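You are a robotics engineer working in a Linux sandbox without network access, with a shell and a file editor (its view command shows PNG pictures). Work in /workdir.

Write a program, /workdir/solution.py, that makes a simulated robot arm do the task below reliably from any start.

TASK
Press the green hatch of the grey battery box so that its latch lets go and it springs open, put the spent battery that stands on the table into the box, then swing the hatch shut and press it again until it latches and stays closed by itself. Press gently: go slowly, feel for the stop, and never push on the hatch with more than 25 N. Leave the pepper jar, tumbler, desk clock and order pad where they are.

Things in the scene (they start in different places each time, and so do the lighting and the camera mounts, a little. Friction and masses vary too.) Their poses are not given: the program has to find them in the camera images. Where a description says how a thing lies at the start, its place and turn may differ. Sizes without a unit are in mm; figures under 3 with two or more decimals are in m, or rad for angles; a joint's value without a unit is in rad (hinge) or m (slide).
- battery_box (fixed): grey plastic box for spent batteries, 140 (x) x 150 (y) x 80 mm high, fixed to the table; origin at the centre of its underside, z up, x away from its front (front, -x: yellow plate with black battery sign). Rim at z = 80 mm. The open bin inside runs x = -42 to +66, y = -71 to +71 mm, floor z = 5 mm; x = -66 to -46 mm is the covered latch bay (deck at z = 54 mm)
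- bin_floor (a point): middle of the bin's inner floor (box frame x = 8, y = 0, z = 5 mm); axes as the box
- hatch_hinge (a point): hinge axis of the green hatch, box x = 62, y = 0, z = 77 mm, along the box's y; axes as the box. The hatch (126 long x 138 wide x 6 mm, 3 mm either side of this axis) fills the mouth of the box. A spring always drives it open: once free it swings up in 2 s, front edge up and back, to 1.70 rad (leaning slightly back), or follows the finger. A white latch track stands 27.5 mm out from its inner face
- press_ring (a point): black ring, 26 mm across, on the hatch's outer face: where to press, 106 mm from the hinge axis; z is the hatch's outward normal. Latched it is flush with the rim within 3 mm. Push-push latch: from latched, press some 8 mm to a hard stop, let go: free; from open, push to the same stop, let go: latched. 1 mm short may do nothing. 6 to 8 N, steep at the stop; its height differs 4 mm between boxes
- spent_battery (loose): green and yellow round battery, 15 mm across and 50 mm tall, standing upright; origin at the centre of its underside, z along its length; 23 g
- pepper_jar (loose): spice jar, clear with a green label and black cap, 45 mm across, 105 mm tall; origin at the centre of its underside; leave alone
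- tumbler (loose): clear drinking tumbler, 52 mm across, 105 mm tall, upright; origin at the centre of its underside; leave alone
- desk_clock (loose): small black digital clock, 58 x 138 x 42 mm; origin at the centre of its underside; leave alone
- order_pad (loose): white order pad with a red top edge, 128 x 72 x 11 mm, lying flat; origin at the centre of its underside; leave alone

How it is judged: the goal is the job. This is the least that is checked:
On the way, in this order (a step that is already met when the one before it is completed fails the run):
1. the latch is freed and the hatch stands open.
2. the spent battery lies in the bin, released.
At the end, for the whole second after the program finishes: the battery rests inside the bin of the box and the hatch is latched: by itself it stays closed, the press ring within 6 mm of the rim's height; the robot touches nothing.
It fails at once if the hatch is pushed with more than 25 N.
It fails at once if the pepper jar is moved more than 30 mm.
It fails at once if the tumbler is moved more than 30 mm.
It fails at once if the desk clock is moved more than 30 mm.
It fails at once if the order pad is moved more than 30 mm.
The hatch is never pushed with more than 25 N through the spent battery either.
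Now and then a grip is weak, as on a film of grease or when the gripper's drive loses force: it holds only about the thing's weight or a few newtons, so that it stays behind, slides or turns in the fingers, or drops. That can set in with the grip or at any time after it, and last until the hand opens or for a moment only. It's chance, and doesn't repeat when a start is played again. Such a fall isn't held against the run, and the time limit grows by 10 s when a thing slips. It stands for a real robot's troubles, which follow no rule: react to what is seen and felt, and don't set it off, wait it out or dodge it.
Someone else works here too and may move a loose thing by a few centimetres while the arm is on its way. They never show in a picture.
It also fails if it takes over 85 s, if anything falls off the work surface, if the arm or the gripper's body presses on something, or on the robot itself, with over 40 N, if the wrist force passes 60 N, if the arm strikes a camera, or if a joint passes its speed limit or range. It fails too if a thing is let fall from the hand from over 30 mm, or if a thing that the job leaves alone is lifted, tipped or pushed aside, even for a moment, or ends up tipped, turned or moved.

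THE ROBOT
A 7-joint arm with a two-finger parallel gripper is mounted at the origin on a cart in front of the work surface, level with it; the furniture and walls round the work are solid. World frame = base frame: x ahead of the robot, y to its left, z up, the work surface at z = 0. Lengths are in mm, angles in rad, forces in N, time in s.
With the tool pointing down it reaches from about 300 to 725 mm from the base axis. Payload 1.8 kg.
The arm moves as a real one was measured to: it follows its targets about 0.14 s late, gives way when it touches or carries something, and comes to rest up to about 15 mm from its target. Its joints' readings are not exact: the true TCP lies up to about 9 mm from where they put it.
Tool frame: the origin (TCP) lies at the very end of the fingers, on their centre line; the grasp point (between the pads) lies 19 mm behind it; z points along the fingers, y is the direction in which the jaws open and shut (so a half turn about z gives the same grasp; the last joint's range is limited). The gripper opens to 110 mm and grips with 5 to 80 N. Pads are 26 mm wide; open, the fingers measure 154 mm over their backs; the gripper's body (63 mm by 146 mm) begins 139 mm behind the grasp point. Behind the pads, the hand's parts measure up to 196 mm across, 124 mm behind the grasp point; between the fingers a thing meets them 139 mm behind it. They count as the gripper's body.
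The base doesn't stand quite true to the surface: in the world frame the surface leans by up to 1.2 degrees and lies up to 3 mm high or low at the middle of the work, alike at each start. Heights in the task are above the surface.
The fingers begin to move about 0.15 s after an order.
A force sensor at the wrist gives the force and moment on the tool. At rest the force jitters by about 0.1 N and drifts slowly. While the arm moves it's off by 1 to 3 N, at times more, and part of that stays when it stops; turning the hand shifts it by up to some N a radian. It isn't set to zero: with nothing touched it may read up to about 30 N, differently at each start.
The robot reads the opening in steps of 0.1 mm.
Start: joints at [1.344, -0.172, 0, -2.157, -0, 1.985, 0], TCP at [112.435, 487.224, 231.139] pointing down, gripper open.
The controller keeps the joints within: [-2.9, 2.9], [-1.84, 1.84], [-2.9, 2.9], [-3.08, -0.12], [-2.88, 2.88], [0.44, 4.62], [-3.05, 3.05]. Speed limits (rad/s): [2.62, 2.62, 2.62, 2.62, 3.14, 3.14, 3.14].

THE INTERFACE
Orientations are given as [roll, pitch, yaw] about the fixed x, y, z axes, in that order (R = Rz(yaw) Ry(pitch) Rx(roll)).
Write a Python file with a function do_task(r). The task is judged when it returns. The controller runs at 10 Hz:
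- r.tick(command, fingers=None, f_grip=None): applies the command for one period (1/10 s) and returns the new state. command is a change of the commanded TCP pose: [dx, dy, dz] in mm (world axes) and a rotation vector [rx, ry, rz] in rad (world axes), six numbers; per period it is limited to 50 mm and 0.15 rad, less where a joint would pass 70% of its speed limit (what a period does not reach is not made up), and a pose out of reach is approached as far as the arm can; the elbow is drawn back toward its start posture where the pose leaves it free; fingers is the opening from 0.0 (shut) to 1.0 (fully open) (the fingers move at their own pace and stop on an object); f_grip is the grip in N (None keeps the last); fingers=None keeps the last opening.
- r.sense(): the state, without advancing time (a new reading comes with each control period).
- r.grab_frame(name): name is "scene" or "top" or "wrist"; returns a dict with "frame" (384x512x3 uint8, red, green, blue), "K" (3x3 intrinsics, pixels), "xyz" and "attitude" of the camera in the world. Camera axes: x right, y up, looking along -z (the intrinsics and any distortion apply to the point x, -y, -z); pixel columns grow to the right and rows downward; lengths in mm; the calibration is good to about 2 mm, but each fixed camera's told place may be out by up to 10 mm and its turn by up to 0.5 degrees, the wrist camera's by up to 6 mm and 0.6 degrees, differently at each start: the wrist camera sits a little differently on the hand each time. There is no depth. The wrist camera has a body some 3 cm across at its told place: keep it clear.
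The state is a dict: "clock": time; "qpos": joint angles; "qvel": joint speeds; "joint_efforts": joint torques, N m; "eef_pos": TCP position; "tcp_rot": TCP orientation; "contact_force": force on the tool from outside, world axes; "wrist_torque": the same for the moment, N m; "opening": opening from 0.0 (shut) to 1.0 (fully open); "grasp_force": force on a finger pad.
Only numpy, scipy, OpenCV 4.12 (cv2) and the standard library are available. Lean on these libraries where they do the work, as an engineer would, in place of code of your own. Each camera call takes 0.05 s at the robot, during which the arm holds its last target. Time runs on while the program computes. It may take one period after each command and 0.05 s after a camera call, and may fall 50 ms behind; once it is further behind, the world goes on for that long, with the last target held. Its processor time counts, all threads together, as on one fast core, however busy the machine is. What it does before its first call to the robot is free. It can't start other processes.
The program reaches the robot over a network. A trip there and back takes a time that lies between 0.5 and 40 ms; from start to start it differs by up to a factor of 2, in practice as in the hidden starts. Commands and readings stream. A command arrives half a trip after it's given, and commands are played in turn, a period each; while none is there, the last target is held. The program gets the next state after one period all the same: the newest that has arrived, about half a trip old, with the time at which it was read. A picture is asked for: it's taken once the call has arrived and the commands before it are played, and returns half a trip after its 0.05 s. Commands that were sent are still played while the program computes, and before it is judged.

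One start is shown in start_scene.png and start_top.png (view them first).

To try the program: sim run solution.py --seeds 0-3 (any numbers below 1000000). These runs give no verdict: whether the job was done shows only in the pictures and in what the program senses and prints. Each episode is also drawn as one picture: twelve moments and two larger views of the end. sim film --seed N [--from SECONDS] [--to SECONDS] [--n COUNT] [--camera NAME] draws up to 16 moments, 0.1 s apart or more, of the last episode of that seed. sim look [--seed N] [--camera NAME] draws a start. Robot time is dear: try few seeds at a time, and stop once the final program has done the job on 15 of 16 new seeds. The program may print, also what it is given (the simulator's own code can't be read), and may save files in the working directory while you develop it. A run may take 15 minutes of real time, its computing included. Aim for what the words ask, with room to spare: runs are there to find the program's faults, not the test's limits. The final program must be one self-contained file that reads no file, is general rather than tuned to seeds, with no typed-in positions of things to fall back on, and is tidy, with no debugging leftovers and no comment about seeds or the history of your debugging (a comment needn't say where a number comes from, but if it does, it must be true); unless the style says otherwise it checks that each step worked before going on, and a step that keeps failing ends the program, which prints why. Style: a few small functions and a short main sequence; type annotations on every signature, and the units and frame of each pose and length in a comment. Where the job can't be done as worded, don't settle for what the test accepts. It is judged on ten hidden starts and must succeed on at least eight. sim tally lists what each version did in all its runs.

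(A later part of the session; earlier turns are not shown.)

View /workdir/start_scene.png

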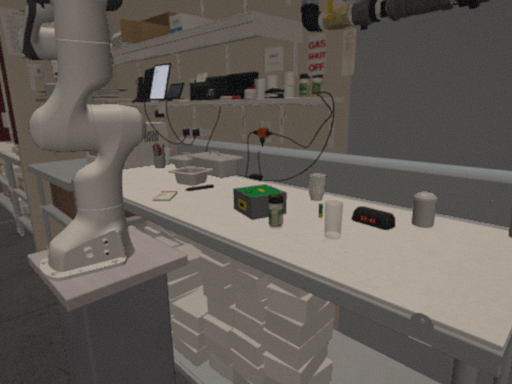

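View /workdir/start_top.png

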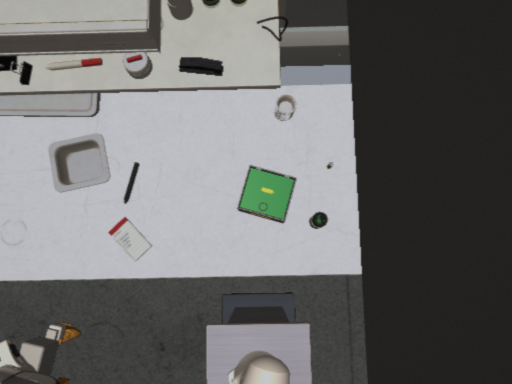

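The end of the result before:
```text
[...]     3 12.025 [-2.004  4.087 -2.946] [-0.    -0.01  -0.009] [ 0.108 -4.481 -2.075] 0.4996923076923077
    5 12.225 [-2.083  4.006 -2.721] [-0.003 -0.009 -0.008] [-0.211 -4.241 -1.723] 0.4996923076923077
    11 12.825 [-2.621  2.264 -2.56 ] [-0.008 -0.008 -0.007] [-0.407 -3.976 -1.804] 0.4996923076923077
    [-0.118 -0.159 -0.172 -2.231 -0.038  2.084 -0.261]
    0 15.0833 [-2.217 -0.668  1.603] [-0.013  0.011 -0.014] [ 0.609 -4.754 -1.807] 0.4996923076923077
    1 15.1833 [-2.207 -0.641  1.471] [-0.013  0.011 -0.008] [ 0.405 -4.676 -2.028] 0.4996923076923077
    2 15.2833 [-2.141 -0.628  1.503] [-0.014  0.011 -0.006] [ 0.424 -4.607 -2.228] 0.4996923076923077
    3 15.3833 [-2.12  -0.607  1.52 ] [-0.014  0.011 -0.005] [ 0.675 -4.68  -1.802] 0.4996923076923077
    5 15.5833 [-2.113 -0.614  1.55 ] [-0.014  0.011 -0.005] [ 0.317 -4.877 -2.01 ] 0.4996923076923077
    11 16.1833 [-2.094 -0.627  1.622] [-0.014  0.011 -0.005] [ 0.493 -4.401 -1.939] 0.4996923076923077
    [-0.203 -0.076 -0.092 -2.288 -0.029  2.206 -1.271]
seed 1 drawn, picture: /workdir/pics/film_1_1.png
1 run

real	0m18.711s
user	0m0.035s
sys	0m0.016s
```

```bash
cd /workdir; cat > dev/mont.py <<'E'
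import pickle,sys,cv2,numpy as np
def mont(ims,fn,c=3):
    ims=list(ims)
    while len(ims)%c: ims.append(0*ims[0])
    cv2.imwrite(fn,np.vstack([np.hstack(ims[i:i+c]) for i in range(0,len(ims),c)])[...,::-1])
if __name__=='__main__':
    D=pickle.load(open(sys.argv[1],'rb'))
    mont([d[1]['frame'] for d in D if d[0] in sys.argv[2:]],'dev/m.png')
E
python3 dev/mont.py dev/probe.pkl wrist
```

View /workdir/dev/m.png

View /workdir/pics/film_1_1.png

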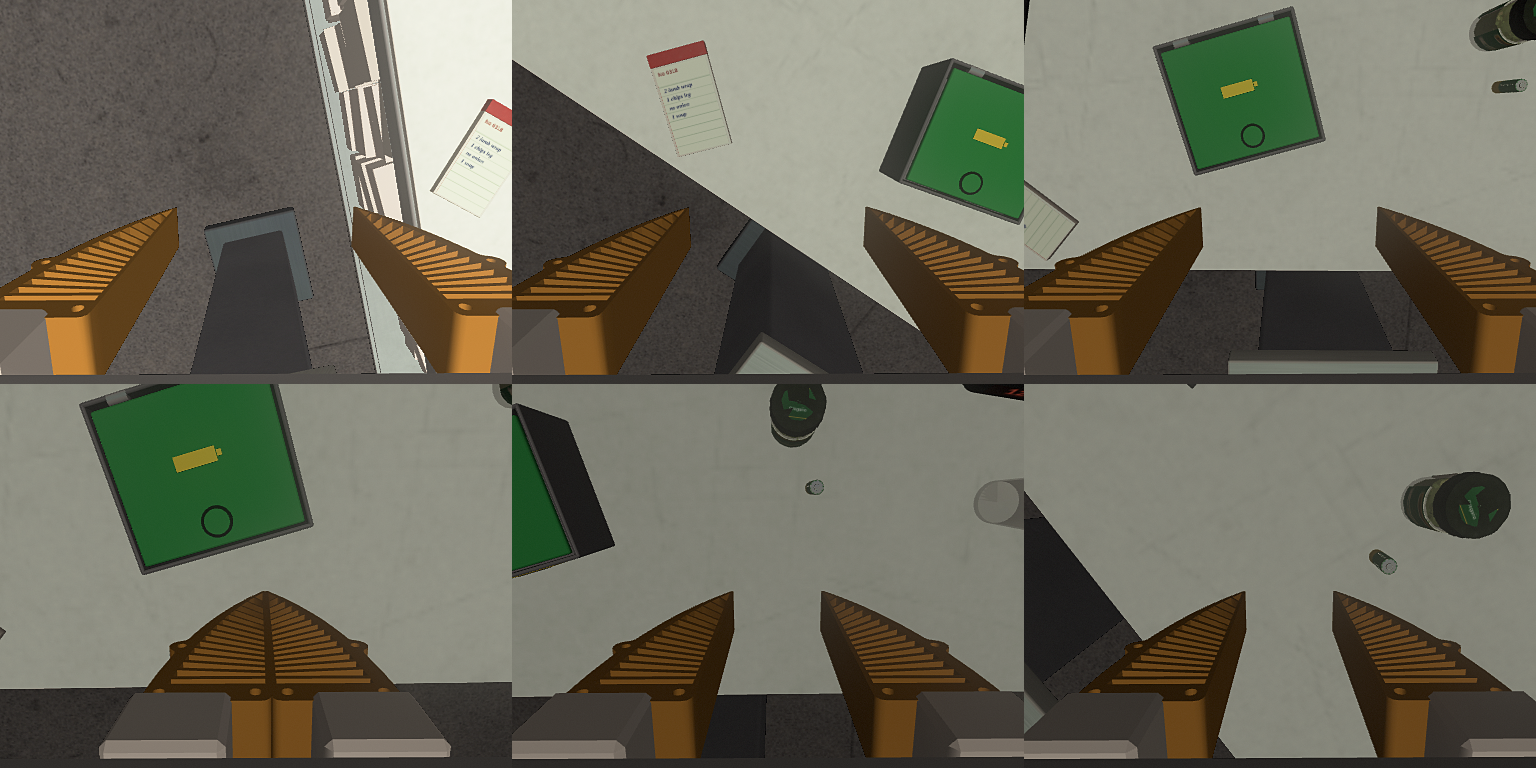

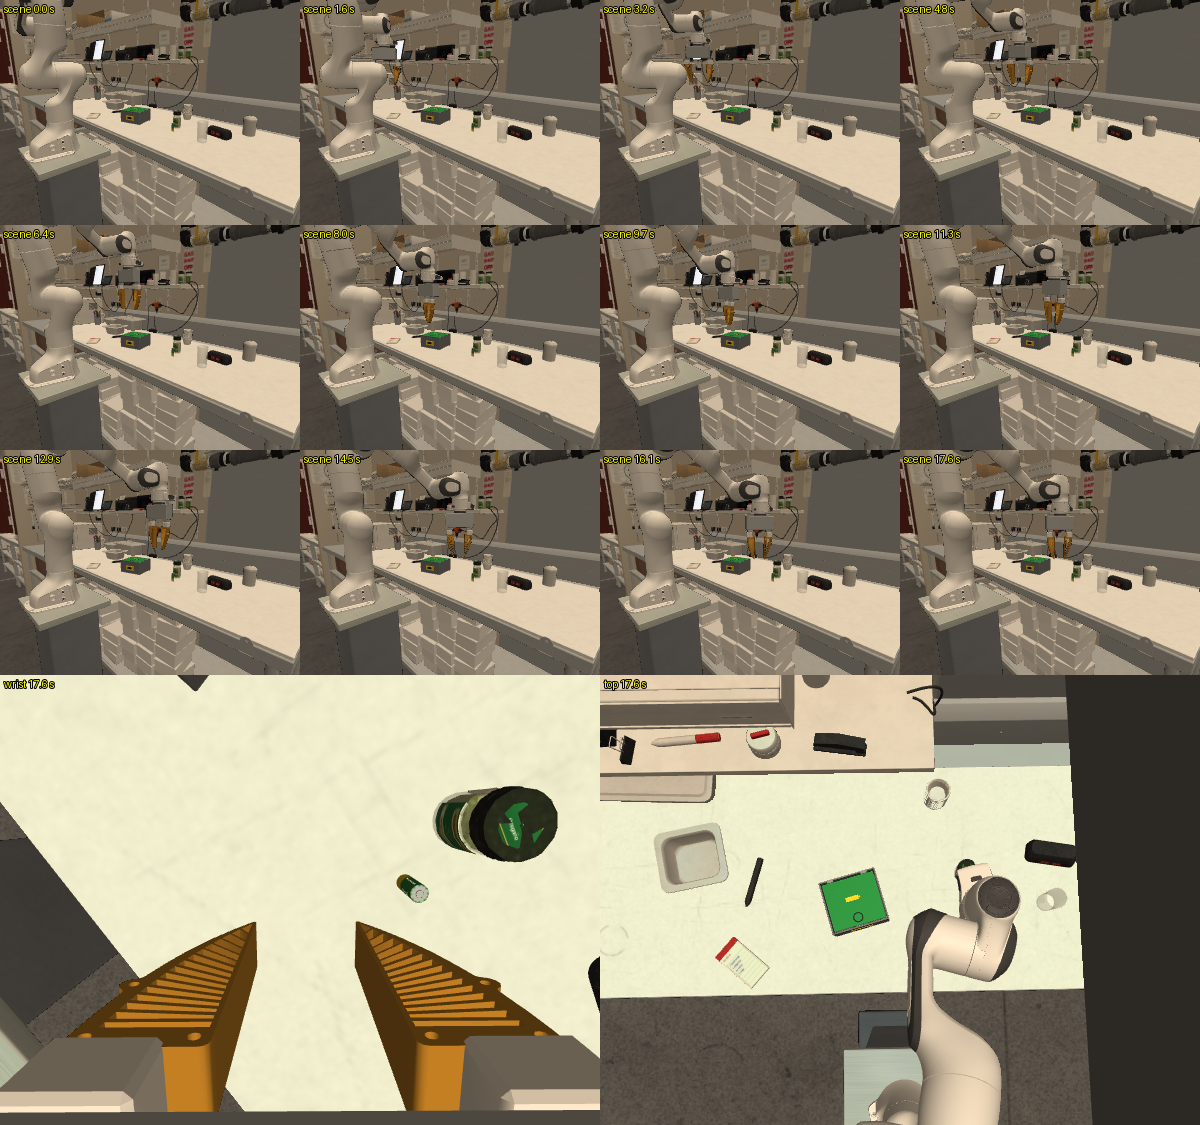

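```bash
cd /workdir; cat > dev/a.py <<'E'
import pickle,numpy as np,cv2
from scipy.spatial.transform import Rotation as R
np.set_printoptions(precision=2,suppress=True,linewidth=200)
D=pickle.load(open('dev/probe.pkl','rb'))
def ray(f,u,v):
    d=np.linalg.solve(f['K'],[u,v,1])*[1,-1,-1]; return R.from_euler('xyz',f['attitude']).apply(d)
def pl(f,u,v,z):
    d=ray(f,u,v); return f['xyz']+d*(z-f['xyz'][2])/d[2]
for n,f,s in D:
    im=f['frame']; h=cv2.cvtColor(im,cv2.COLOR_RGB2HSV)
    if n=='wrist':
        Rt=R.from_euler('xyz',s['tcp_rot']); print(list(f),Rt.inv().apply(f['xyz']-s['eef_pos']))
    m=cv2.inRange(h,(50,110,40),(85,255,255)); cs=cv2.findContours(m,0,1)[0]
    if cs and n!='scene':
        c=max(cs,key=cv2.contourArea)[:,0]
        P=np.array([pl(f,u,v,80)[:2] for u,v in c],np.float32); print(n,cv2.minAreaRect(P))
t,s=D[0][1],D[1][1]
for z in (300,350,380,400,420): print(z,pl(t,280,77,z),pl(t,100,81,z))
a,b=ray(t,280,77),ray(s,346,98)
k=np.linalg.lstsq(np.c_[a,-b],s['xyz']-t['xyz'],rcond=None)[0];print(t['xyz']+a*k[0],s['xyz']+b*k[1])
W=[f['frame'] for n,f,s in D if n=='wrist']
def z(im,u,v,r=24): return cv2.resize(im[v-r:v+r,u-r:u+r],(384,384),interpolation=0)
from mont import mont
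mont([z(W[2],485,87),z(W[4],302,103),z(W[5],359,178),z(t['frame'],310,178),z(W[0],170,220),z(W[0],360,220),z(W[3],266,220),z(s['frame'],295,208)],'dev/m.png',4)
E
python3 dev/a.py; for s in $(seq 10 33); do sim look --seed $s --camera top >/dev/null; done; python3 -c "
import cv2,numpy as np
im=[cv2.imread(f'pics/look_{i}.png')[70:280,170:426] for i in range(14,38)]
cv2.imwrite('dev/tops.png',np.vstack([np.hstack(im[i:i+6]) for i in range(0,24,6)]))"
```

View /workdir/dev/m.png

View /workdir/dev/tops.png

```text
top ((528.1554565429688, 134.92413330078125), (124.65034484863281, 137.5741424560547), 15.413710594177246)
['frame', 'K', 'xyz', 'attitude'] [  70.5    -7.69 -221.27]
['frame', 'K', 'xyz', 'attitude'] [  70.49   -7.72 -221.28]
wrist ((534.281982421875, 130.88836669921875), (125.361572265625, 138.70147705078125), 15.75229263305664)
['frame', 'K', 'xyz', 'attitude'] [  70.52   -7.74 -221.22]
wrist ((537.4061889648438, 131.52476501464844), (125.93266296386719, 138.1222381591797), 15.710463523864746)
top ((576.8544921875, 150.16867065429688), (39.40834426879883, 140.45086669921875), 24.4428653717041)
['frame', 'K', 'xyz', 'attitude'] [  70.5    -7.69 -221.26]
wrist ((537.41015625, 131.0920867919922), (126.31365966796875, 138.37603759765625), 15.651875495910645)
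top ((549.86767578125, 140.91397094726562), (79.7957763671875, 137.25914001464844), 15.659842491149902)
['frame', 'K', 'xyz', 'attitude'] [  70.5    -7.7  -221.29]
wrist ((544.04443359375, 66.93331909179688), (53.36886215209961, 137.9413604736328), 81.2069091796875)
top ((528.1491088867188, 135.09292602539062), (124.7278823852539, 137.24537658691406), 15.413710594177246)
['frame', 'K', 'xyz', 'attitude'] [  70.5    -7.69 -221.26]
wrist ((625.1144409179688, -172.7420654296875), (24.699499130249023, 12.631570816040039), 53.67421340942383)
top ((528.1708984375, 135.01382446289062), (124.7278823852539, 137.4094696044922), 15.413710594177246)
300 [793.24 -61.84 300.  ] [789.13 393.34 300.  ]
350 [774.07 -57.27 350.  ] [770.15 376.62 350.  ]
380 [762.56 -54.53 380.  ] [758.76 366.58 380.  ]
400 [754.9 -52.7 400. ] [751.17 359.89 400.  ]
420 [747.23 -50.87 420.  ] [743.58 353.2  420.  ]
[771.48 -56.65 356.76] [ 849.46 -185.36  398.43]
```

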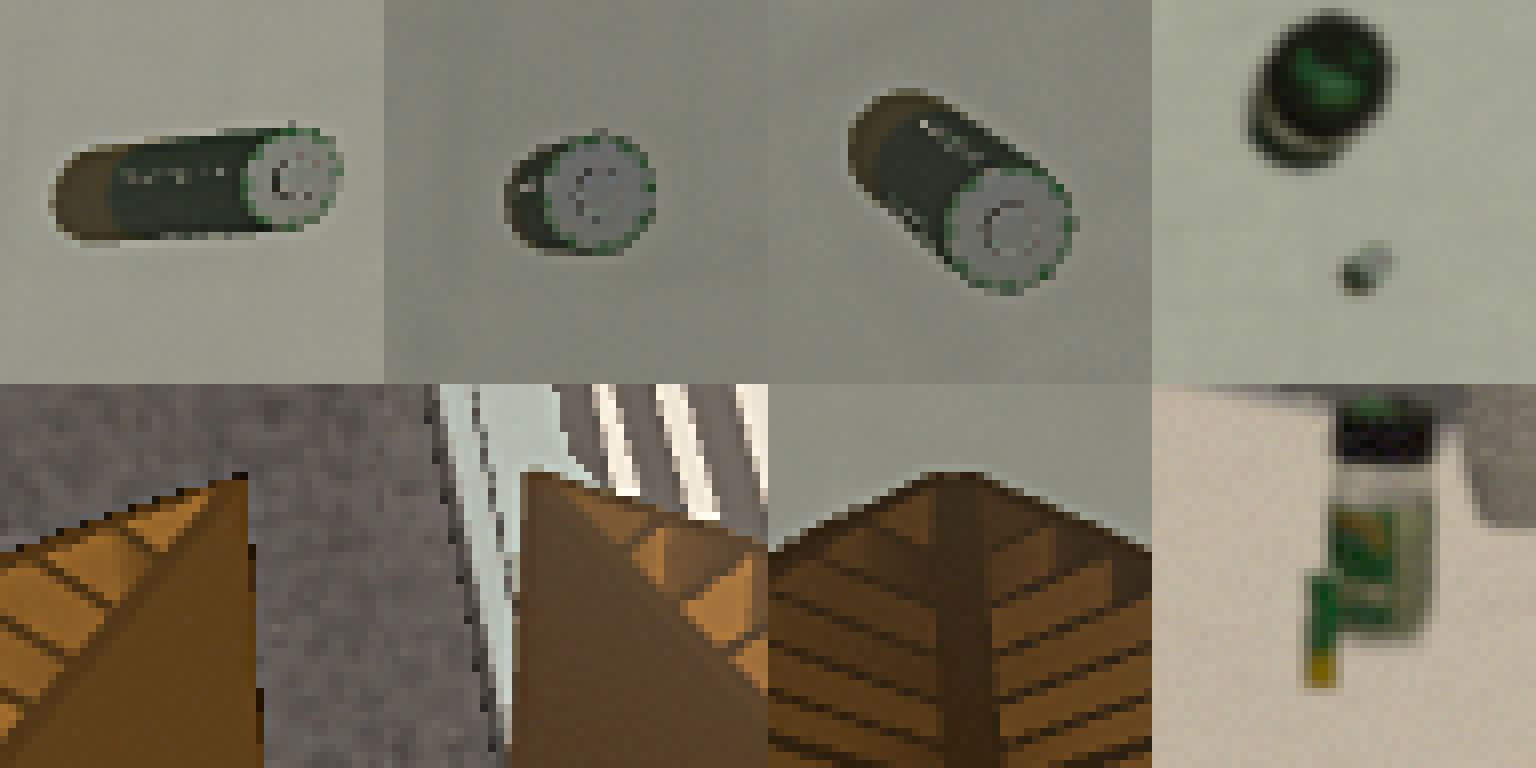

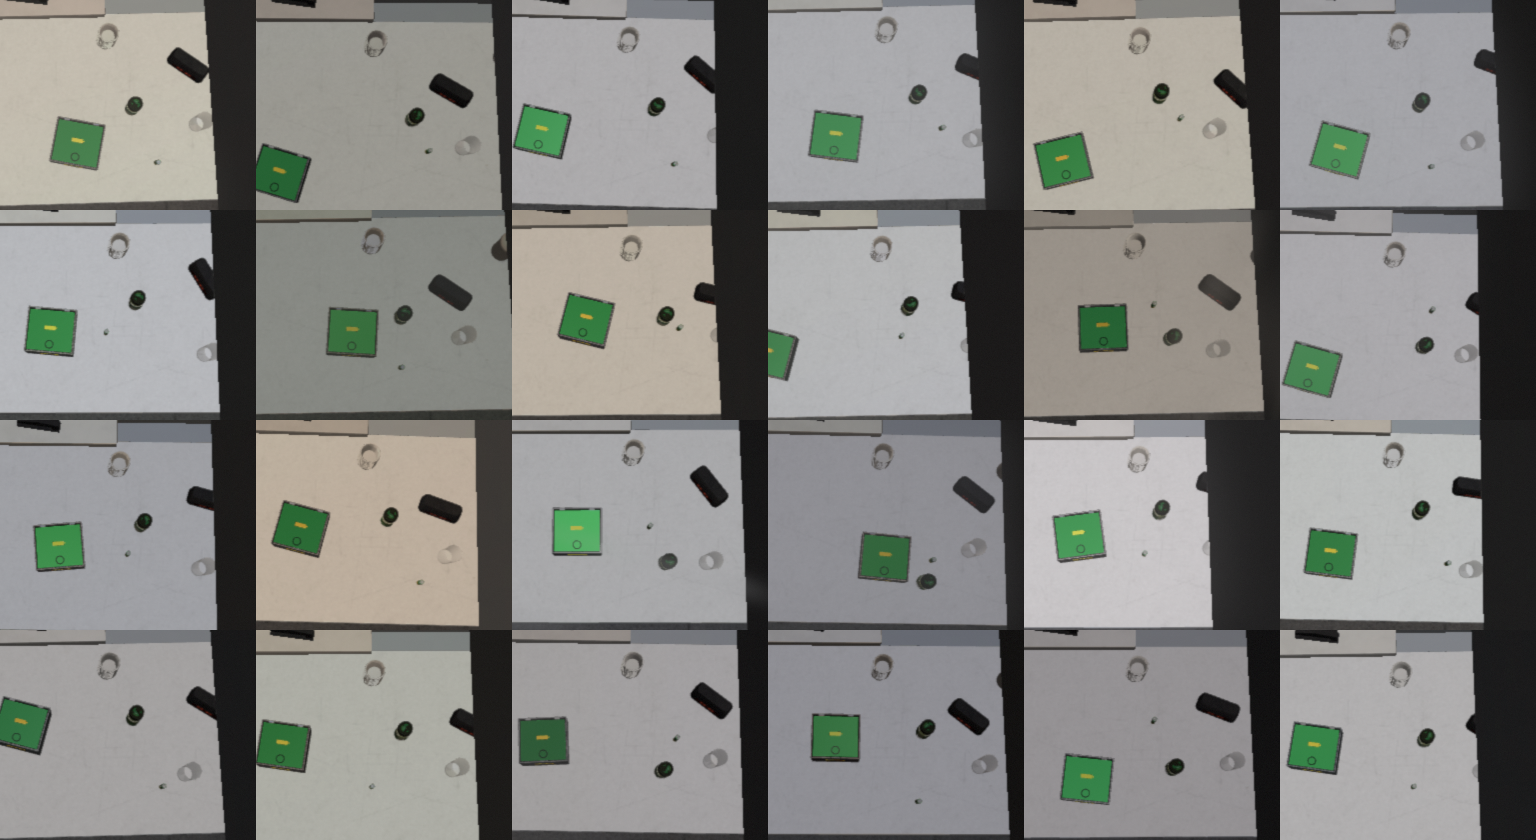

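```bash
cd /workdir; cat > solution.py <<'E'
"""Open the push-push hatch, put the spent battery in the box, latch the hatch again.

Units: mm, rad, N, s. Frames: world (the robot's base), tool (origin at the TCP),
box (origin under its centre, x away from its front, z up).
"""
from dataclasses import dataclass
from typing import Any, Callable, Optional

import cv2
import numpy as np
from numpy.typing import ArrayLike
from scipy.spatial.transform import Rotation

# Box frame, mm.
RIM_Z = 80.0
FLOOR_Z = 5.0
HINGE = np.array([62.0, 0.0, 77.0])
RING = np.array([-44.0, 0.0, RIM_Z])
BOX_VIEWPOINT = np.array([-90.0, 0.0, 170.0])  # TCP place that shows the whole mouth
HATCH_SIZE = np.array([126.0, 138.0])
HATCH_OPEN = 1.70  # rad about the hinge

# Sizes, mm.
BATTERY_RADIUS = 7.5
BATTERY_LENGTH = 50.0
JAW_SPAN = 110.0
PAD_HALF_WIDTH = 13.0
GRASP_GAP = 40.0

# TCP heights above the table, mm.
TRAVEL_Z = 230.0  # clears the open hatch
CARRY_Z = 160.0  # the held battery clears the jar and the tumbler

# Forces, N.
PRESS_FORCE = 13.0  # above the latch's 8 N, well below the 25 N allowed
TOUCH_FORCE = 5.0
GRIP_FORCE = 30.0

PERIOD = 0.1  # s
TRIES = 3
UP = np.array([0.0, 0.0, 1.0])


class StepFailed(Exception):
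    """A step did not work and the program can't go on."""


@dataclass
class Box:
    origin: np.ndarray  # world, mm
    yaw: float  # about world z, rad

    def to_world(self, points: ArrayLike) -> np.ndarray:
        """Box frame to world, mm."""
        return self.origin + Rotation.from_euler("z", self.yaw).apply(points)

    def to_box(self, points: ArrayLike) -> np.ndarray:
        """World to box frame, mm."""
        return Rotation.from_euler("z", -self.yaw).apply(points - self.origin)


@dataclass
class Battery:
    centre: np.ndarray  # world, mm
    axis: np.ndarray  # world, unit vector

    @property
    def upright(self) -> bool:
        return bool(self.axis[2] > 0.5)


@dataclass
class View:
    rgb: np.ndarray
    intrinsics: np.ndarray  # pixels
    place: np.ndarray  # camera in the world, mm
    turn: Rotation  # camera (x right, y down, z ahead) to world

    def project(self, points: np.ndarray) -> np.ndarray:
        """World points (mm) to pixels."""
        rays = self.turn.inv().apply(points - self.place) @ self.intrinsics.T
        return (rays[..., :2] / rays[..., 2:]).astype(np.float32)

    def on_plane(self, pixels: np.ndarray, z: float) -> np.ndarray:
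        """Pixels to world points (mm) at world height z (mm)."""
        rays = self.turn.apply(np.insert(pixels, 2, 1, axis=-1) @ np.linalg.inv(self.intrinsics).T)
        return self.place + rays * (z - self.place[2]) / rays[..., 2:]

    def coloured(self, hues: tuple[int, int], saturation: int) -> np.ndarray:
        """Mask of the pixels in an OpenCV hue range with at least this saturation."""
        hsv = cv2.cvtColor(self.rgb, cv2.COLOR_RGB2HSV)
        return cv2.inRange(hsv, (hues[0], saturation, 25), (hues[1], 255, 255))


def pointing_down(yaw: float, lean: float = 0.0) -> Rotation:
    """Tool to world: tool x along the heading yaw, the fingertips leading by lean (rad)."""
    return Rotation.from_euler("xyz", [np.pi, -lean, yaw])


class Arm:
    """Smooth TCP moves, trimmed for the arm's sag. Poses are in the world, mm."""

    def __init__(self, robot: Any) -> None:
        self.robot = robot
        self.state = robot.sense()
        self.goal = np.array(self.state["eef_pos"])
        self.turn = Rotation.from_euler("xyz", self.state["tcp_rot"])
        self.sent = self.goal.copy()  # the controller's target
        self.trim = np.zeros(3)  # added to the goal
        self.camera_shift = np.zeros(3)  # wrist camera's true minus told place: tool, mm

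    @property
    def tcp(self) -> np.ndarray:
        """Measured TCP: world, mm."""
        return np.array(self.state["eef_pos"])

    @property
    def gap(self) -> float:
        """Between the pads, mm."""
        return self.state["opening"] * JAW_SPAN

    def step(self, goal: np.ndarray, turn: Rotation, gap: Optional[float] = None) -> None:
        """Aim at a pose, and a finger gap (mm), for one period."""
        target = goal + self.trim
        command = [*(target - self.sent), *(turn * self.turn.inv()).as_rotvec()]
        self.state = self.robot.tick(command, None if gap is None else gap / JAW_SPAN, GRIP_FORCE)
        self.goal, self.turn, self.sent = goal, turn, target

    def hold(self, seconds: float, gap: Optional[float] = None) -> np.ndarray:
        """Stay put; returns the mean force reading (world, N)."""
        forces = []
        for _ in range(round(seconds / PERIOD)):
            self.step(self.goal, self.turn, gap)
            forces.append(self.state["contact_force"])
        return np.mean(forces, axis=0)

    def move(self, goal: np.ndarray, turn: Optional[Rotation] = None, gap: Optional[float] = None,
             speed: float = 220.0, abort: Callable[[], bool] = lambda: False) -> None:
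        """Go straight to a pose at a mean speed (mm/s), unless abort() comes true."""
        start, start_turn = self.goal, self.turn
        twist = np.zeros(3) if turn is None else (turn * start_turn.inv()).as_rotvec()
        seconds = 0.3 + max(np.linalg.norm(goal - start) / speed, np.linalg.norm(twist) / 0.9)
        for phase in np.linspace(0, 1, int(seconds / PERIOD) + 2)[1:]:
            if abort():
                return
            share = phase * phase * (3 - 2 * phase)
            self.step(start + share * (goal - start), Rotation.from_rotvec(share * twist) * start_turn, gap)

    def move_to_height(self, z: float, speed: float = 220.0) -> None:
        """Go straight up or down to world height z (mm) at a mean speed (mm/s)."""
        self.move(np.append(self.goal[:2], z), speed=speed)

    def settle(self, tolerance: float = 1.5) -> None:
        """Come to rest, trimming until the TCP is within tolerance (mm) of the goal."""
        self.hold(0.2)
        for _ in range(10):
            if np.linalg.norm(self.goal - self.tcp) < tolerance:
                return
            self.trim += 0.35 * (self.goal - self.tcp)
            self.hold(PERIOD)

    def feel_down(self, z: float, speed: float, force: float, zero: np.ndarray) -> bool:
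        """Descend plumb at speed (mm/s); True if force (N, over the reading zero) is met above world z (mm)."""
        while self.tcp[2] > z and self.goal[2] > z - 40:
            push = self.state["contact_force"][2] - zero[2]
            if push > force:
                return True
            self.trim[:2] += 0.2 * (self.goal - self.tcp)[:2]
            self.step(self.goal - UP * speed * PERIOD, self.turn)
        return False

    def look(self, camera: str = "wrist") -> View:
        shot = self.robot.grab_frame(camera)
        place = shot["xyz"] + (self.turn.apply(self.camera_shift) if camera == "wrist" else 0)
        turn = Rotation.from_euler("xyz", shot["attitude"]) * Rotation.from_euler("x", np.pi)
        return View(shot["frame"], np.array(shot["K"]), place, turn)


# ---------------------------------------------------------------- seeing

def outlines(mask: np.ndarray) -> list[np.ndarray]:
    """Outer contours of a mask, pixels."""
    found, _ = cv2.findContours(mask.astype(np.uint8), cv2.RETR_EXTERNAL, cv2.CHAIN_APPROX_SIMPLE)
    return [contour[:, 0].astype(np.float32) for contour in found]


def calibrate_wrist_camera(arm: Arm) -> None:
    """Correct the camera's place on the hand from the corners of the open, orange fingertips."""
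    view = arm.look()
    orange = np.argwhere(view.coloured((8, 24), 130))[:, ::-1]
    lines, offsets = [], []
    for side in (-1, 1):
        corner = arm.tcp + arm.turn.apply([PAD_HALF_WIDTH, side * arm.gap / 2, 0])  # world, mm
        near = orange[np.abs(orange - view.project(corner)).max(axis=1) < 25]
        if len(near) < 30:
            raise StepFailed("the wrist camera does not show the fingertips")
        top = near[:, 1].min()
        inner = side * (np.min(side * near[near[:, 1] < top + 4, 0]) - 0.5)
        ray = view.turn.apply(np.linalg.solve(view.intrinsics, [inner, top - 0.5, 1]))
        across_ray = np.eye(3) - np.outer(ray, ray) / (ray @ ray)
        lines.append(across_ray)
        offsets.append(across_ray @ (corner - view.place))
    shift = np.linalg.lstsq(np.vstack(lines), np.hstack(offsets), rcond=None)[0]  # world, mm
    arm.camera_shift = arm.turn.inv().apply(shift)


def find_shut_box(view: View) -> Optional[Box]:
    """The box's pose, if a level green rectangle of the hatch's size shows."""
    for outline in outlines(view.coloured((50, 85), 70)):
        if cv2.contourArea(outline) < 500:
            continue
        flat = view.on_plane(outline, RIM_Z)[:, :2].astype(np.float32)  # world, mm
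        centre, size, degrees = cv2.minAreaRect(flat)
        quarters = round(degrees / 90)  # the box's front faces the robot
        size = np.roll(size, quarters)
        if np.abs(size / HATCH_SIZE - 1).max() > 0.08:
            continue
        # The apparent size gives the distance, and so the height.
        middle = view.place + (np.append(centre, RIM_Z) - view.place) * HATCH_SIZE.sum() / size.sum()
        box = Box(middle, np.radians(degrees - 90 * quarters))
        return Box(box.to_world([HATCH_SIZE[0] / 2 - HINGE[0], 0, -RIM_Z]), box.yaw)
    return None


def region(view: View, corners: np.ndarray) -> np.ndarray:
    """Mask of the convex shape with these corners (world, mm)."""
    hull = cv2.convexHull(view.project(corners)).round().astype(np.int32)
    return cv2.fillConvexPoly(np.zeros(view.rgb.shape[:2], np.uint8), hull, 1) > 0


def hatch_is_open(view: View, box: Box) -> bool:
    mouth = box.to_world([[x, y, RIM_Z] for x in (-60, 45) for y in (-65, 65)])  # world, mm
    return bool(np.mean(view.coloured((50, 85), 70)[region(view, mouth)] > 0) < 0.1)


def silhouette(view: View, battery: Battery) -> np.ndarray:
    """The outline (pixels) that a battery in this pose would have."""
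    spoke = np.array([1.0, 0.0, 0.0]) if battery.upright else UP
    rim = Rotation.from_rotvec(np.outer(np.arange(16) * np.pi / 8, battery.axis)).apply(spoke * BATTERY_RADIUS)
    half = battery.axis * BATTERY_LENGTH / 2
    return cv2.convexHull(view.project(battery.centre + np.vstack([rim - half, rim + half])))[:, 0]


def fit_battery(view: View, blob: np.ndarray, table_z: float) -> tuple[float, Battery]:
    """Best overlap (0 to 1) and pose, standing or lying at world height table_z (mm), for a convex blob (pixels)."""
    pixel = np.array(cv2.minAreaRect(blob)[0])
    _, size, degrees = cv2.minAreaRect(view.on_plane(blob, table_z)[:, :2].astype(np.float32))
    heading = np.radians(degrees + 90 * (size[1] > size[0]))
    lying = np.array([np.cos(heading), np.sin(heading), 0.0])
    fits = []
    for axis, z in ((UP, table_z + BATTERY_LENGTH / 2), (lying, table_z + BATTERY_RADIUS)):
        first = silhouette(view, Battery(view.on_plane(pixel, z), axis))
        battery = Battery(view.on_plane(2 * pixel - cv2.minAreaRect(first)[0], z), axis)
        model = silhouette(view, battery)
        shared = cv2.intersectConvexConvex(model, blob)[0]
        fits.append((shared / (cv2.contourArea(model) + cv2.contourArea(blob) - shared), battery))
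    return max(fits, key=lambda fit: fit[0])


def dark_blobs(view: View, contrast: float) -> list[np.ndarray]:
    """Convex outlines (pixels) of narrow things darker than the light surface by this share."""
    width = int(40 * view.intrinsics[0, 0] / view.place[2]) | 1  # pixels for 40 mm
    surface = cv2.morphologyEx(cv2.blur(view.rgb, (3, 3)), cv2.MORPH_CLOSE, np.ones((width, width)))
    dark = (view.rgb < (1 - contrast) * surface.astype(np.float32)).any(axis=2)
    dark &= surface[..., 1] > 0.6 * np.percentile(surface[::4, ::4, 1], 85)
    dark = cv2.morphologyEx(dark.astype(np.uint8), cv2.MORPH_CLOSE, np.ones((3, 3)))
    return [cv2.convexHull(outline)[:, 0] for outline in outlines(dark) if cv2.contourArea(outline) >= 2]


def battery_spots(view: View) -> list[np.ndarray]:
    """Places within reach (world, mm) where the top camera shows a battery-sized speck, likeliest first."""
    fits = sorted((fit_battery(view, blob, 0.0) for blob in dark_blobs(view, 0.18)), key=lambda fit: -fit[0])
    return [battery.centre for overlap, battery in fits
            if overlap > 0.15 and 300 < np.linalg.norm(battery.centre[:2]) < 725]


def find_battery(view: View, table_z: float) -> Optional[Battery]:
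    """The battery on the table (world height table_z, mm) in a wrist picture."""
    green = view.coloured((45, 95), 50)
    best, found = 0.65, None
    for blob in dark_blobs(view, 0.2):
        left, top, width, height = cv2.boundingRect(blob)
        if np.count_nonzero(green[top:top + height, left:left + width]) >= 8:
            overlap, battery = fit_battery(view, blob, table_z)
            if overlap > best:
                best, found = overlap, battery
    return found


def battery_in_bin(view: View, box: Box) -> bool:
    """Whether the battery's green or yellow shows in the grey box."""
    mouth = box.to_world([[x, y, RIM_Z] for x in (-42, 54) for y in (-69, 69)])  # world, mm
    return np.count_nonzero(view.coloured((15, 95), 80)[region(view, mouth)]) >= 12


def tall_things(view: View, battery: Battery, table_z: float) -> np.ndarray:
    """Points (world, mm) at the foot of whatever may stand as tall as the jar round the battery."""
    edges = cv2.Canny(cv2.GaussianBlur(view.rgb, (3, 3), 0), 18, 36)
    edges[cv2.dilate(view.coloured((8, 24), 130), np.ones((9, 9))) > 0] = 0
    cv2.polylines(edges, [silhouette(view, battery).astype(np.int32)], True, 0, 8)
    cv2.fillConvexPoly(edges, silhouette(view, battery).astype(np.int32), 0)
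    pixels = [outline for outline in outlines(cv2.dilate(edges, np.ones((2, 2)))) if cv2.arcLength(outline, True) > 40]
    if not pixels:
        return np.empty((0, 3))
    return view.on_plane(np.vstack(pixels), table_z + 50)


def grasp_yaw(view: View, battery: Battery, box: Box) -> float:
    """Heading of the hand (world, rad) that leaves the most room round the fingers and the hand's body."""
    if not battery.upright:
        return float((np.arctan2(battery.axis[1], battery.axis[0]) + np.pi / 2) % np.pi - np.pi / 2)
    things = tall_things(view, battery, box.origin[2])
    hatch_edge = box.to_world([[75, y, 200] for y in np.linspace(-69, 69, 15)])  # world, mm

    def room(points: np.ndarray, half_size: tuple[float, float], yaw: float) -> float:
        """Gap (mm) from world points to a rectangle (tool x and y, mm) centred over the battery."""
        local = Rotation.from_euler("z", -yaw).apply(points - battery.centre)[:, :2]
        beyond = np.abs(local) - half_size
        return float(np.min(np.linalg.norm(beyond.clip(0), axis=1) + beyond.max(axis=1).clip(max=0), initial=40))

    return max(np.linspace(-np.pi / 2, np.pi / 2, 25), key=lambda yaw: min(
        room(things, (PAD_HALF_WIDTH, GRASP_GAP / 2 + 28), yaw), room(hatch_edge, (35, 75), yaw)) - 3 * abs(yaw))


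# ---------------------------------------------------------------- doing

def view_box(arm: Arm, box: Box, gap: float = 0.0) -> View:
    """A wrist picture of the whole box, the fingers gap (mm) apart and clear of the hatch's swing."""
    arm.move(box.to_world(BOX_VIEWPOINT), pointing_down(box.yaw), gap)
    arm.hold(0.3)
    return arm.look()


def locate_box(arm: Arm, overview: View) -> Box:
    rough = find_shut_box(overview)
    if rough is None:
        raise StepFailed("the top camera shows no shut green hatch")
    # From so far the hatch's size says little about its height: stand the box on the nominal table.
    rough.origin = overview.on_plane(overview.project(rough.origin + UP * RIM_Z), RIM_Z) - UP * RIM_Z
    for _ in range(TRIES):
        box = find_shut_box(view_box(arm, rough))
        if box is not None:
            return box
    raise StepFailed("the wrist camera shows no shut green hatch")


def press_to_stop(arm: Arm, box: Box, zero: np.ndarray) -> None:
    """From just over the ring, press until the stop is felt and let go. zero: free force reading (world, N)."""
    ring_z = box.to_world(RING)[2]  # world, mm
    arm.feel_down(ring_z - 20, 10.0, PRESS_FORCE, zero)
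    arm.hold(0.2)
    arm.move_to_height(ring_z + 15, speed=40.0)


def open_hatch(arm: Arm, box: Box) -> None:
    for _ in range(TRIES):
        arm.move(box.to_world(RING + UP * 10), speed=120.0)
        arm.settle()
        press_to_stop(arm, box, arm.hold(0.3))
        arm.move(box.to_world([BOX_VIEWPOINT[0], 0, RIM_Z + 40]), speed=80.0)
        view = view_box(arm, box)
        for _ in range(6):
            if hatch_is_open(view, box):
                return
            arm.hold(0.3)
            view = arm.look()
        if find_shut_box(view) is None:
            raise StepFailed("the hatch sticks part-way open")
    raise StepFailed("the latch does not let go")


def survey(arm: Arm, box: Box, spot: np.ndarray) -> tuple[View, Optional[Battery]]:
    """Look for the battery with the wrist camera straight above a spot (world, mm)."""
    z = box.origin[2] + TRAVEL_Z
    if arm.goal[2] < z - 1:
        arm.move_to_height(z)
    arm.move(np.array([spot[0] - 70, spot[1], z]), pointing_down(0.0), JAW_SPAN)
    arm.hold(0.3)
    view = arm.look()
    return view, find_battery(view, box.origin[2])


def search_battery(arm: Arm, box: Box, spots: list[np.ndarray]) -> tuple[View, Battery]:
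    """Visit likely spots (world, mm) until the battery shows from straight above."""
    for spot in spots[:4]:
        view, battery = survey(arm, box, spot)
        if battery is not None and np.linalg.norm((battery.centre - view.place)[:2]) > 35:
            view, battery = survey(arm, box, battery.centre)
        if battery is not None:
            return view, battery
    raise StepFailed("the battery is nowhere to be seen")


def holding(arm: Arm) -> bool:
    return BATTERY_RADIUS < arm.gap < 3 * BATTERY_RADIUS


def pick(arm: Arm, box: Box, view: View, battery: Battery) -> bool:
    """Grip the battery, looking again on the way down; False if it has moved or is missed."""
    table_z = box.origin[2]  # world, mm
    turn = pointing_down(grasp_yaw(view, battery, box))
    for height in (130.0, 68.0):  # TCP above the table, mm
        arm.move(np.append(battery.centre[:2], table_z + height), turn, GRASP_GAP, speed=150.0)
        arm.settle(3.0)
        seen = find_battery(arm.look(), table_z)
        if seen is not None:
            if np.linalg.norm(seen.centre - battery.centre) > 12:
                return False
            battery = seen
    arm.move(np.append(battery.centre[:2], table_z + (62 if battery.upright else 25)), speed=100.0)
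    arm.settle()
    zero = arm.hold(0.2)
    if battery.upright:
        if arm.feel_down(table_z + 26, 40.0, TOUCH_FORCE, zero):
            return False
    else:
        arm.feel_down(table_z - 15, 15.0, TOUCH_FORCE, zero)
        arm.move_to_height(arm.tcp[2] + 1.5)
    arm.hold(0.7, gap=0.0)
    return holding(arm)


def place(arm: Arm, box: Box) -> None:
    """Carry the battery in from the side, clear of the hatch, and set it on the bin's floor. Stops if it is lost."""
    x, y, grip_z = box.to_box(arm.tcp)  # box frame, mm
    beside = [0, np.clip(y, -150, 150), CARRY_Z]
    for point, turn in (([x, y, CARRY_Z], None), (beside, pointing_down(box.yaw)), ([0, 0, CARRY_Z], None),
                        ([0, 0, FLOOR_Z + BATTERY_LENGTH + 5], pointing_down(box.yaw, 0.06))):
        arm.move(box.to_world(point), turn, speed=180.0, abort=lambda: not holding(arm))
    if holding(arm):
        arm.settle(3.0)
        if not arm.feel_down(box.origin[2] - 5, 20.0, TOUCH_FORCE, arm.hold(0.2)):
            raise StepFailed("the bin's floor was not felt")
        arm.move_to_height(arm.tcp[2] + 0.5)
        arm.hold(0.6, GRASP_GAP)
    arm.move_to_height(box.origin[2] + CARRY_Z)


def stow_battery(arm: Arm, box: Box, spots: list[np.ndarray]) -> None:
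    """Get the battery, last seen at one of the spots (world, mm), into the bin."""
    for _ in range(TRIES + 1):
        view, battery = search_battery(arm, box, spots)
        spots = [battery.centre]
        if not pick(arm, box, view, battery):
            arm.hold(0.4, GRASP_GAP)
            continue
        place(arm, box)
        if battery_in_bin(view_box(arm, box), box):
            return
    raise StepFailed("the battery could not be put into the bin")


def close_hatch(arm: Arm, box: Box) -> None:
    """Reach behind the open hatch, sweep it shut with the fingertips and latch it."""
    def sweep_pose(angle: float) -> tuple[np.ndarray, Rotation]:
        """TCP pose (world, mm) with the fingertips' near edge on the hatch opened by angle (rad)."""
        edge = HINGE + Rotation.from_euler("y", angle).apply(RING - HINGE - [PAD_HALF_WIDTH, 0, 0] + [10 * angle, 0, 0])
        turn = pointing_down(box.yaw, 0.12 * angle)  # leaning keeps the hand away from the shelf
        return box.to_world(edge) + turn.apply([PAD_HALF_WIDTH, 0, 0]), turn

    for _ in range(TRIES):
        zero = arm.hold(0.2)
        behind, turn = sweep_pose(HATCH_OPEN + 0.25)
        arm.move_to_height(box.origin[2] + TRAVEL_Z)
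        arm.move(np.append(behind[:2], arm.goal[2]), turn, 0.0)
        arm.settle(3.0)
        arm.move(behind, speed=120.0)
        for angle in np.linspace(HATCH_OPEN + 0.25, 0.15, 36):
            arm.step(*sweep_pose(angle))
            if np.linalg.norm(arm.state["contact_force"] - zero) > PRESS_FORCE:
                raise StepFailed("something blocks the hatch")
        arm.move(box.to_world(RING + UP * 12), pointing_down(box.yaw), speed=30.0)
        press_to_stop(arm, box, zero)
        arm.move(box.to_world([BOX_VIEWPOINT[0], 0, RIM_Z + 40]), speed=80.0)
        view_box(arm, box)
        arm.hold(0.7)
        if find_shut_box(arm.look()) is not None:
            return
    raise StepFailed("the hatch does not stay latched")


def do_task(r: Any) -> None:
    arm = Arm(r)
    try:
        calibrate_wrist_camera(arm)
        overview = arm.look("top")
        box = locate_box(arm, overview)
        open_hatch(arm, box)
        stow_battery(arm, box, battery_spots(overview))
        close_hatch(arm, box)
        print("Done: the battery is in the box and the hatch is latched.")
    except StepFailed as failure:
        print(f"Stopped: {failure}.")
E
cat > dev/wrap.py <<'E'

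# ---- dev logging
import pickle as _pk, os as _os
np.set_printoptions(precision=2,suppress=True,linewidth=200)
_L={'ticks':[],'frames':[],'ev':[]}
class _P:
    def __init__(s,r): s.r=r; s.t=0; s.c=None
    def sense(s):
        st=s.r.sense(); s.c=np.array(st['eef_pos']); return st
    def tick(s,c,f=None,g=None):
        st=s.r.tick(c,f,g); s.t=st['clock']; s.c=s.c+c[:3]; _L['ticks'].append((s.c,st)); return st
    def grab_frame(s,n):
        f=s.r.grab_frame(n); _L['frames'].append((n,f,s.t)); return f
_p=None
def _w(n):
    f=globals()[n]
    def g(*a,**k):
        t=_p.t; i=len(_L['ticks']); o=f(*a,**k); x=o
        if n=='calibrate_wrist_camera': x=a[0].camera_shift
        if n=='press_to_stop':
            T=_L['ticks'][i:]; x=(o,'Fmax',round(max(np.linalg.norm(s['contact_force']-a[2]) for c,s in T),1),'deepest',a[1].to_box(min((s['eef_pos'] for c,s in T),key=lambda p:p[2])))
        print(f'{t:.1f}-{_p.t:.1f} {n}',str(x).replace('array','').replace('np.float64','')[:150]); _L['ev'].append((n,t,_p.t)); return o
    globals()[n]=g
for _n in 'calibrate_wrist_camera find_shut_box press_to_stop hatch_is_open battery_spots find_battery grasp_yaw pick place carry battery_in_bin'.split():
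    if _n in globals(): _w(_n)
_do=do_task
def do_task(r):
    global _p
    _p=_P(r)
    for v in _L.values(): v.clear()
    try: _do(_p)
    finally:
        k='%d'%(abs([f for n,f,t in _L['frames'] if n=='top'][0]['xyz'][0])*1000)
        print('log',k); _pk.dump(_L,open(f'dev/log_{k}.pkl','wb'))
E
cat > dev/run.sh <<'E'
cd /workdir; cat solution.py $2 dev/wrap.py > dev/t.py; sim run dev/t.py --seeds $1 > dev/out.txt
awk '/^seed [0-9]+:/{s=$2; sub(":","",s)} /^ +log /{system("mv dev/log_"$2".pkl dev/s"s".pkl")}' dev/out.txt; cat dev/out.txt
E
cat > dev/show.py <<'E'
import pickle,sys,cv2,numpy as np
from mont import mont
np.set_printoptions(precision=1,suppress=True,linewidth=200)
L=pickle.load(open(f'dev/s{sys.argv[1]}.pkl','rb'))
if len(sys.argv)==2:
    mont([cv2.putText(f['frame'].copy(),'%.1f'%t,(5,20),0,.7,(255,0,0),2) for n,f,t in L['frames'][2:]],'dev/m.png',4)
else:
    for c,s in L['ticks']:
        if float(sys.argv[2])<=s['clock']<=float(sys.argv[3]): print('%.1f'%s['clock'],c,s['eef_pos'],s['contact_force']-L['ticks'][0][1]['contact_force'],'%.1f %.1f'%(s['opening']*110,s['grasp_force']))
E
bash dev/run.sh 1; python3 dev/show.py 1
```

View /workdir/dev/m.png

```text
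seed 1: ran (5.76 s)
  peaks (forces smoothed over 0.04 s; joint_speed as a share of its limit): {'wrist_N': 0.89, 'joint_speed': 0.18}
  printed:
    0.0-0.0 calibrate_wrist_camera [2.33 4.25 2.42]
    0.0-0.0 find_shut_box Box(origin=([528.25, 134.45,   8.02]), yaw=(0.26898521227618527))
    3.0-3.0 find_shut_box None
    3.8-3.8 find_shut_box None
    4.4-4.4 find_shut_box None
    Stopped: the wrist camera shows no shut green hatch.
    log 383422
seed 1 drawn, picture: /workdir/pics/film_2_1.png
1 run
```

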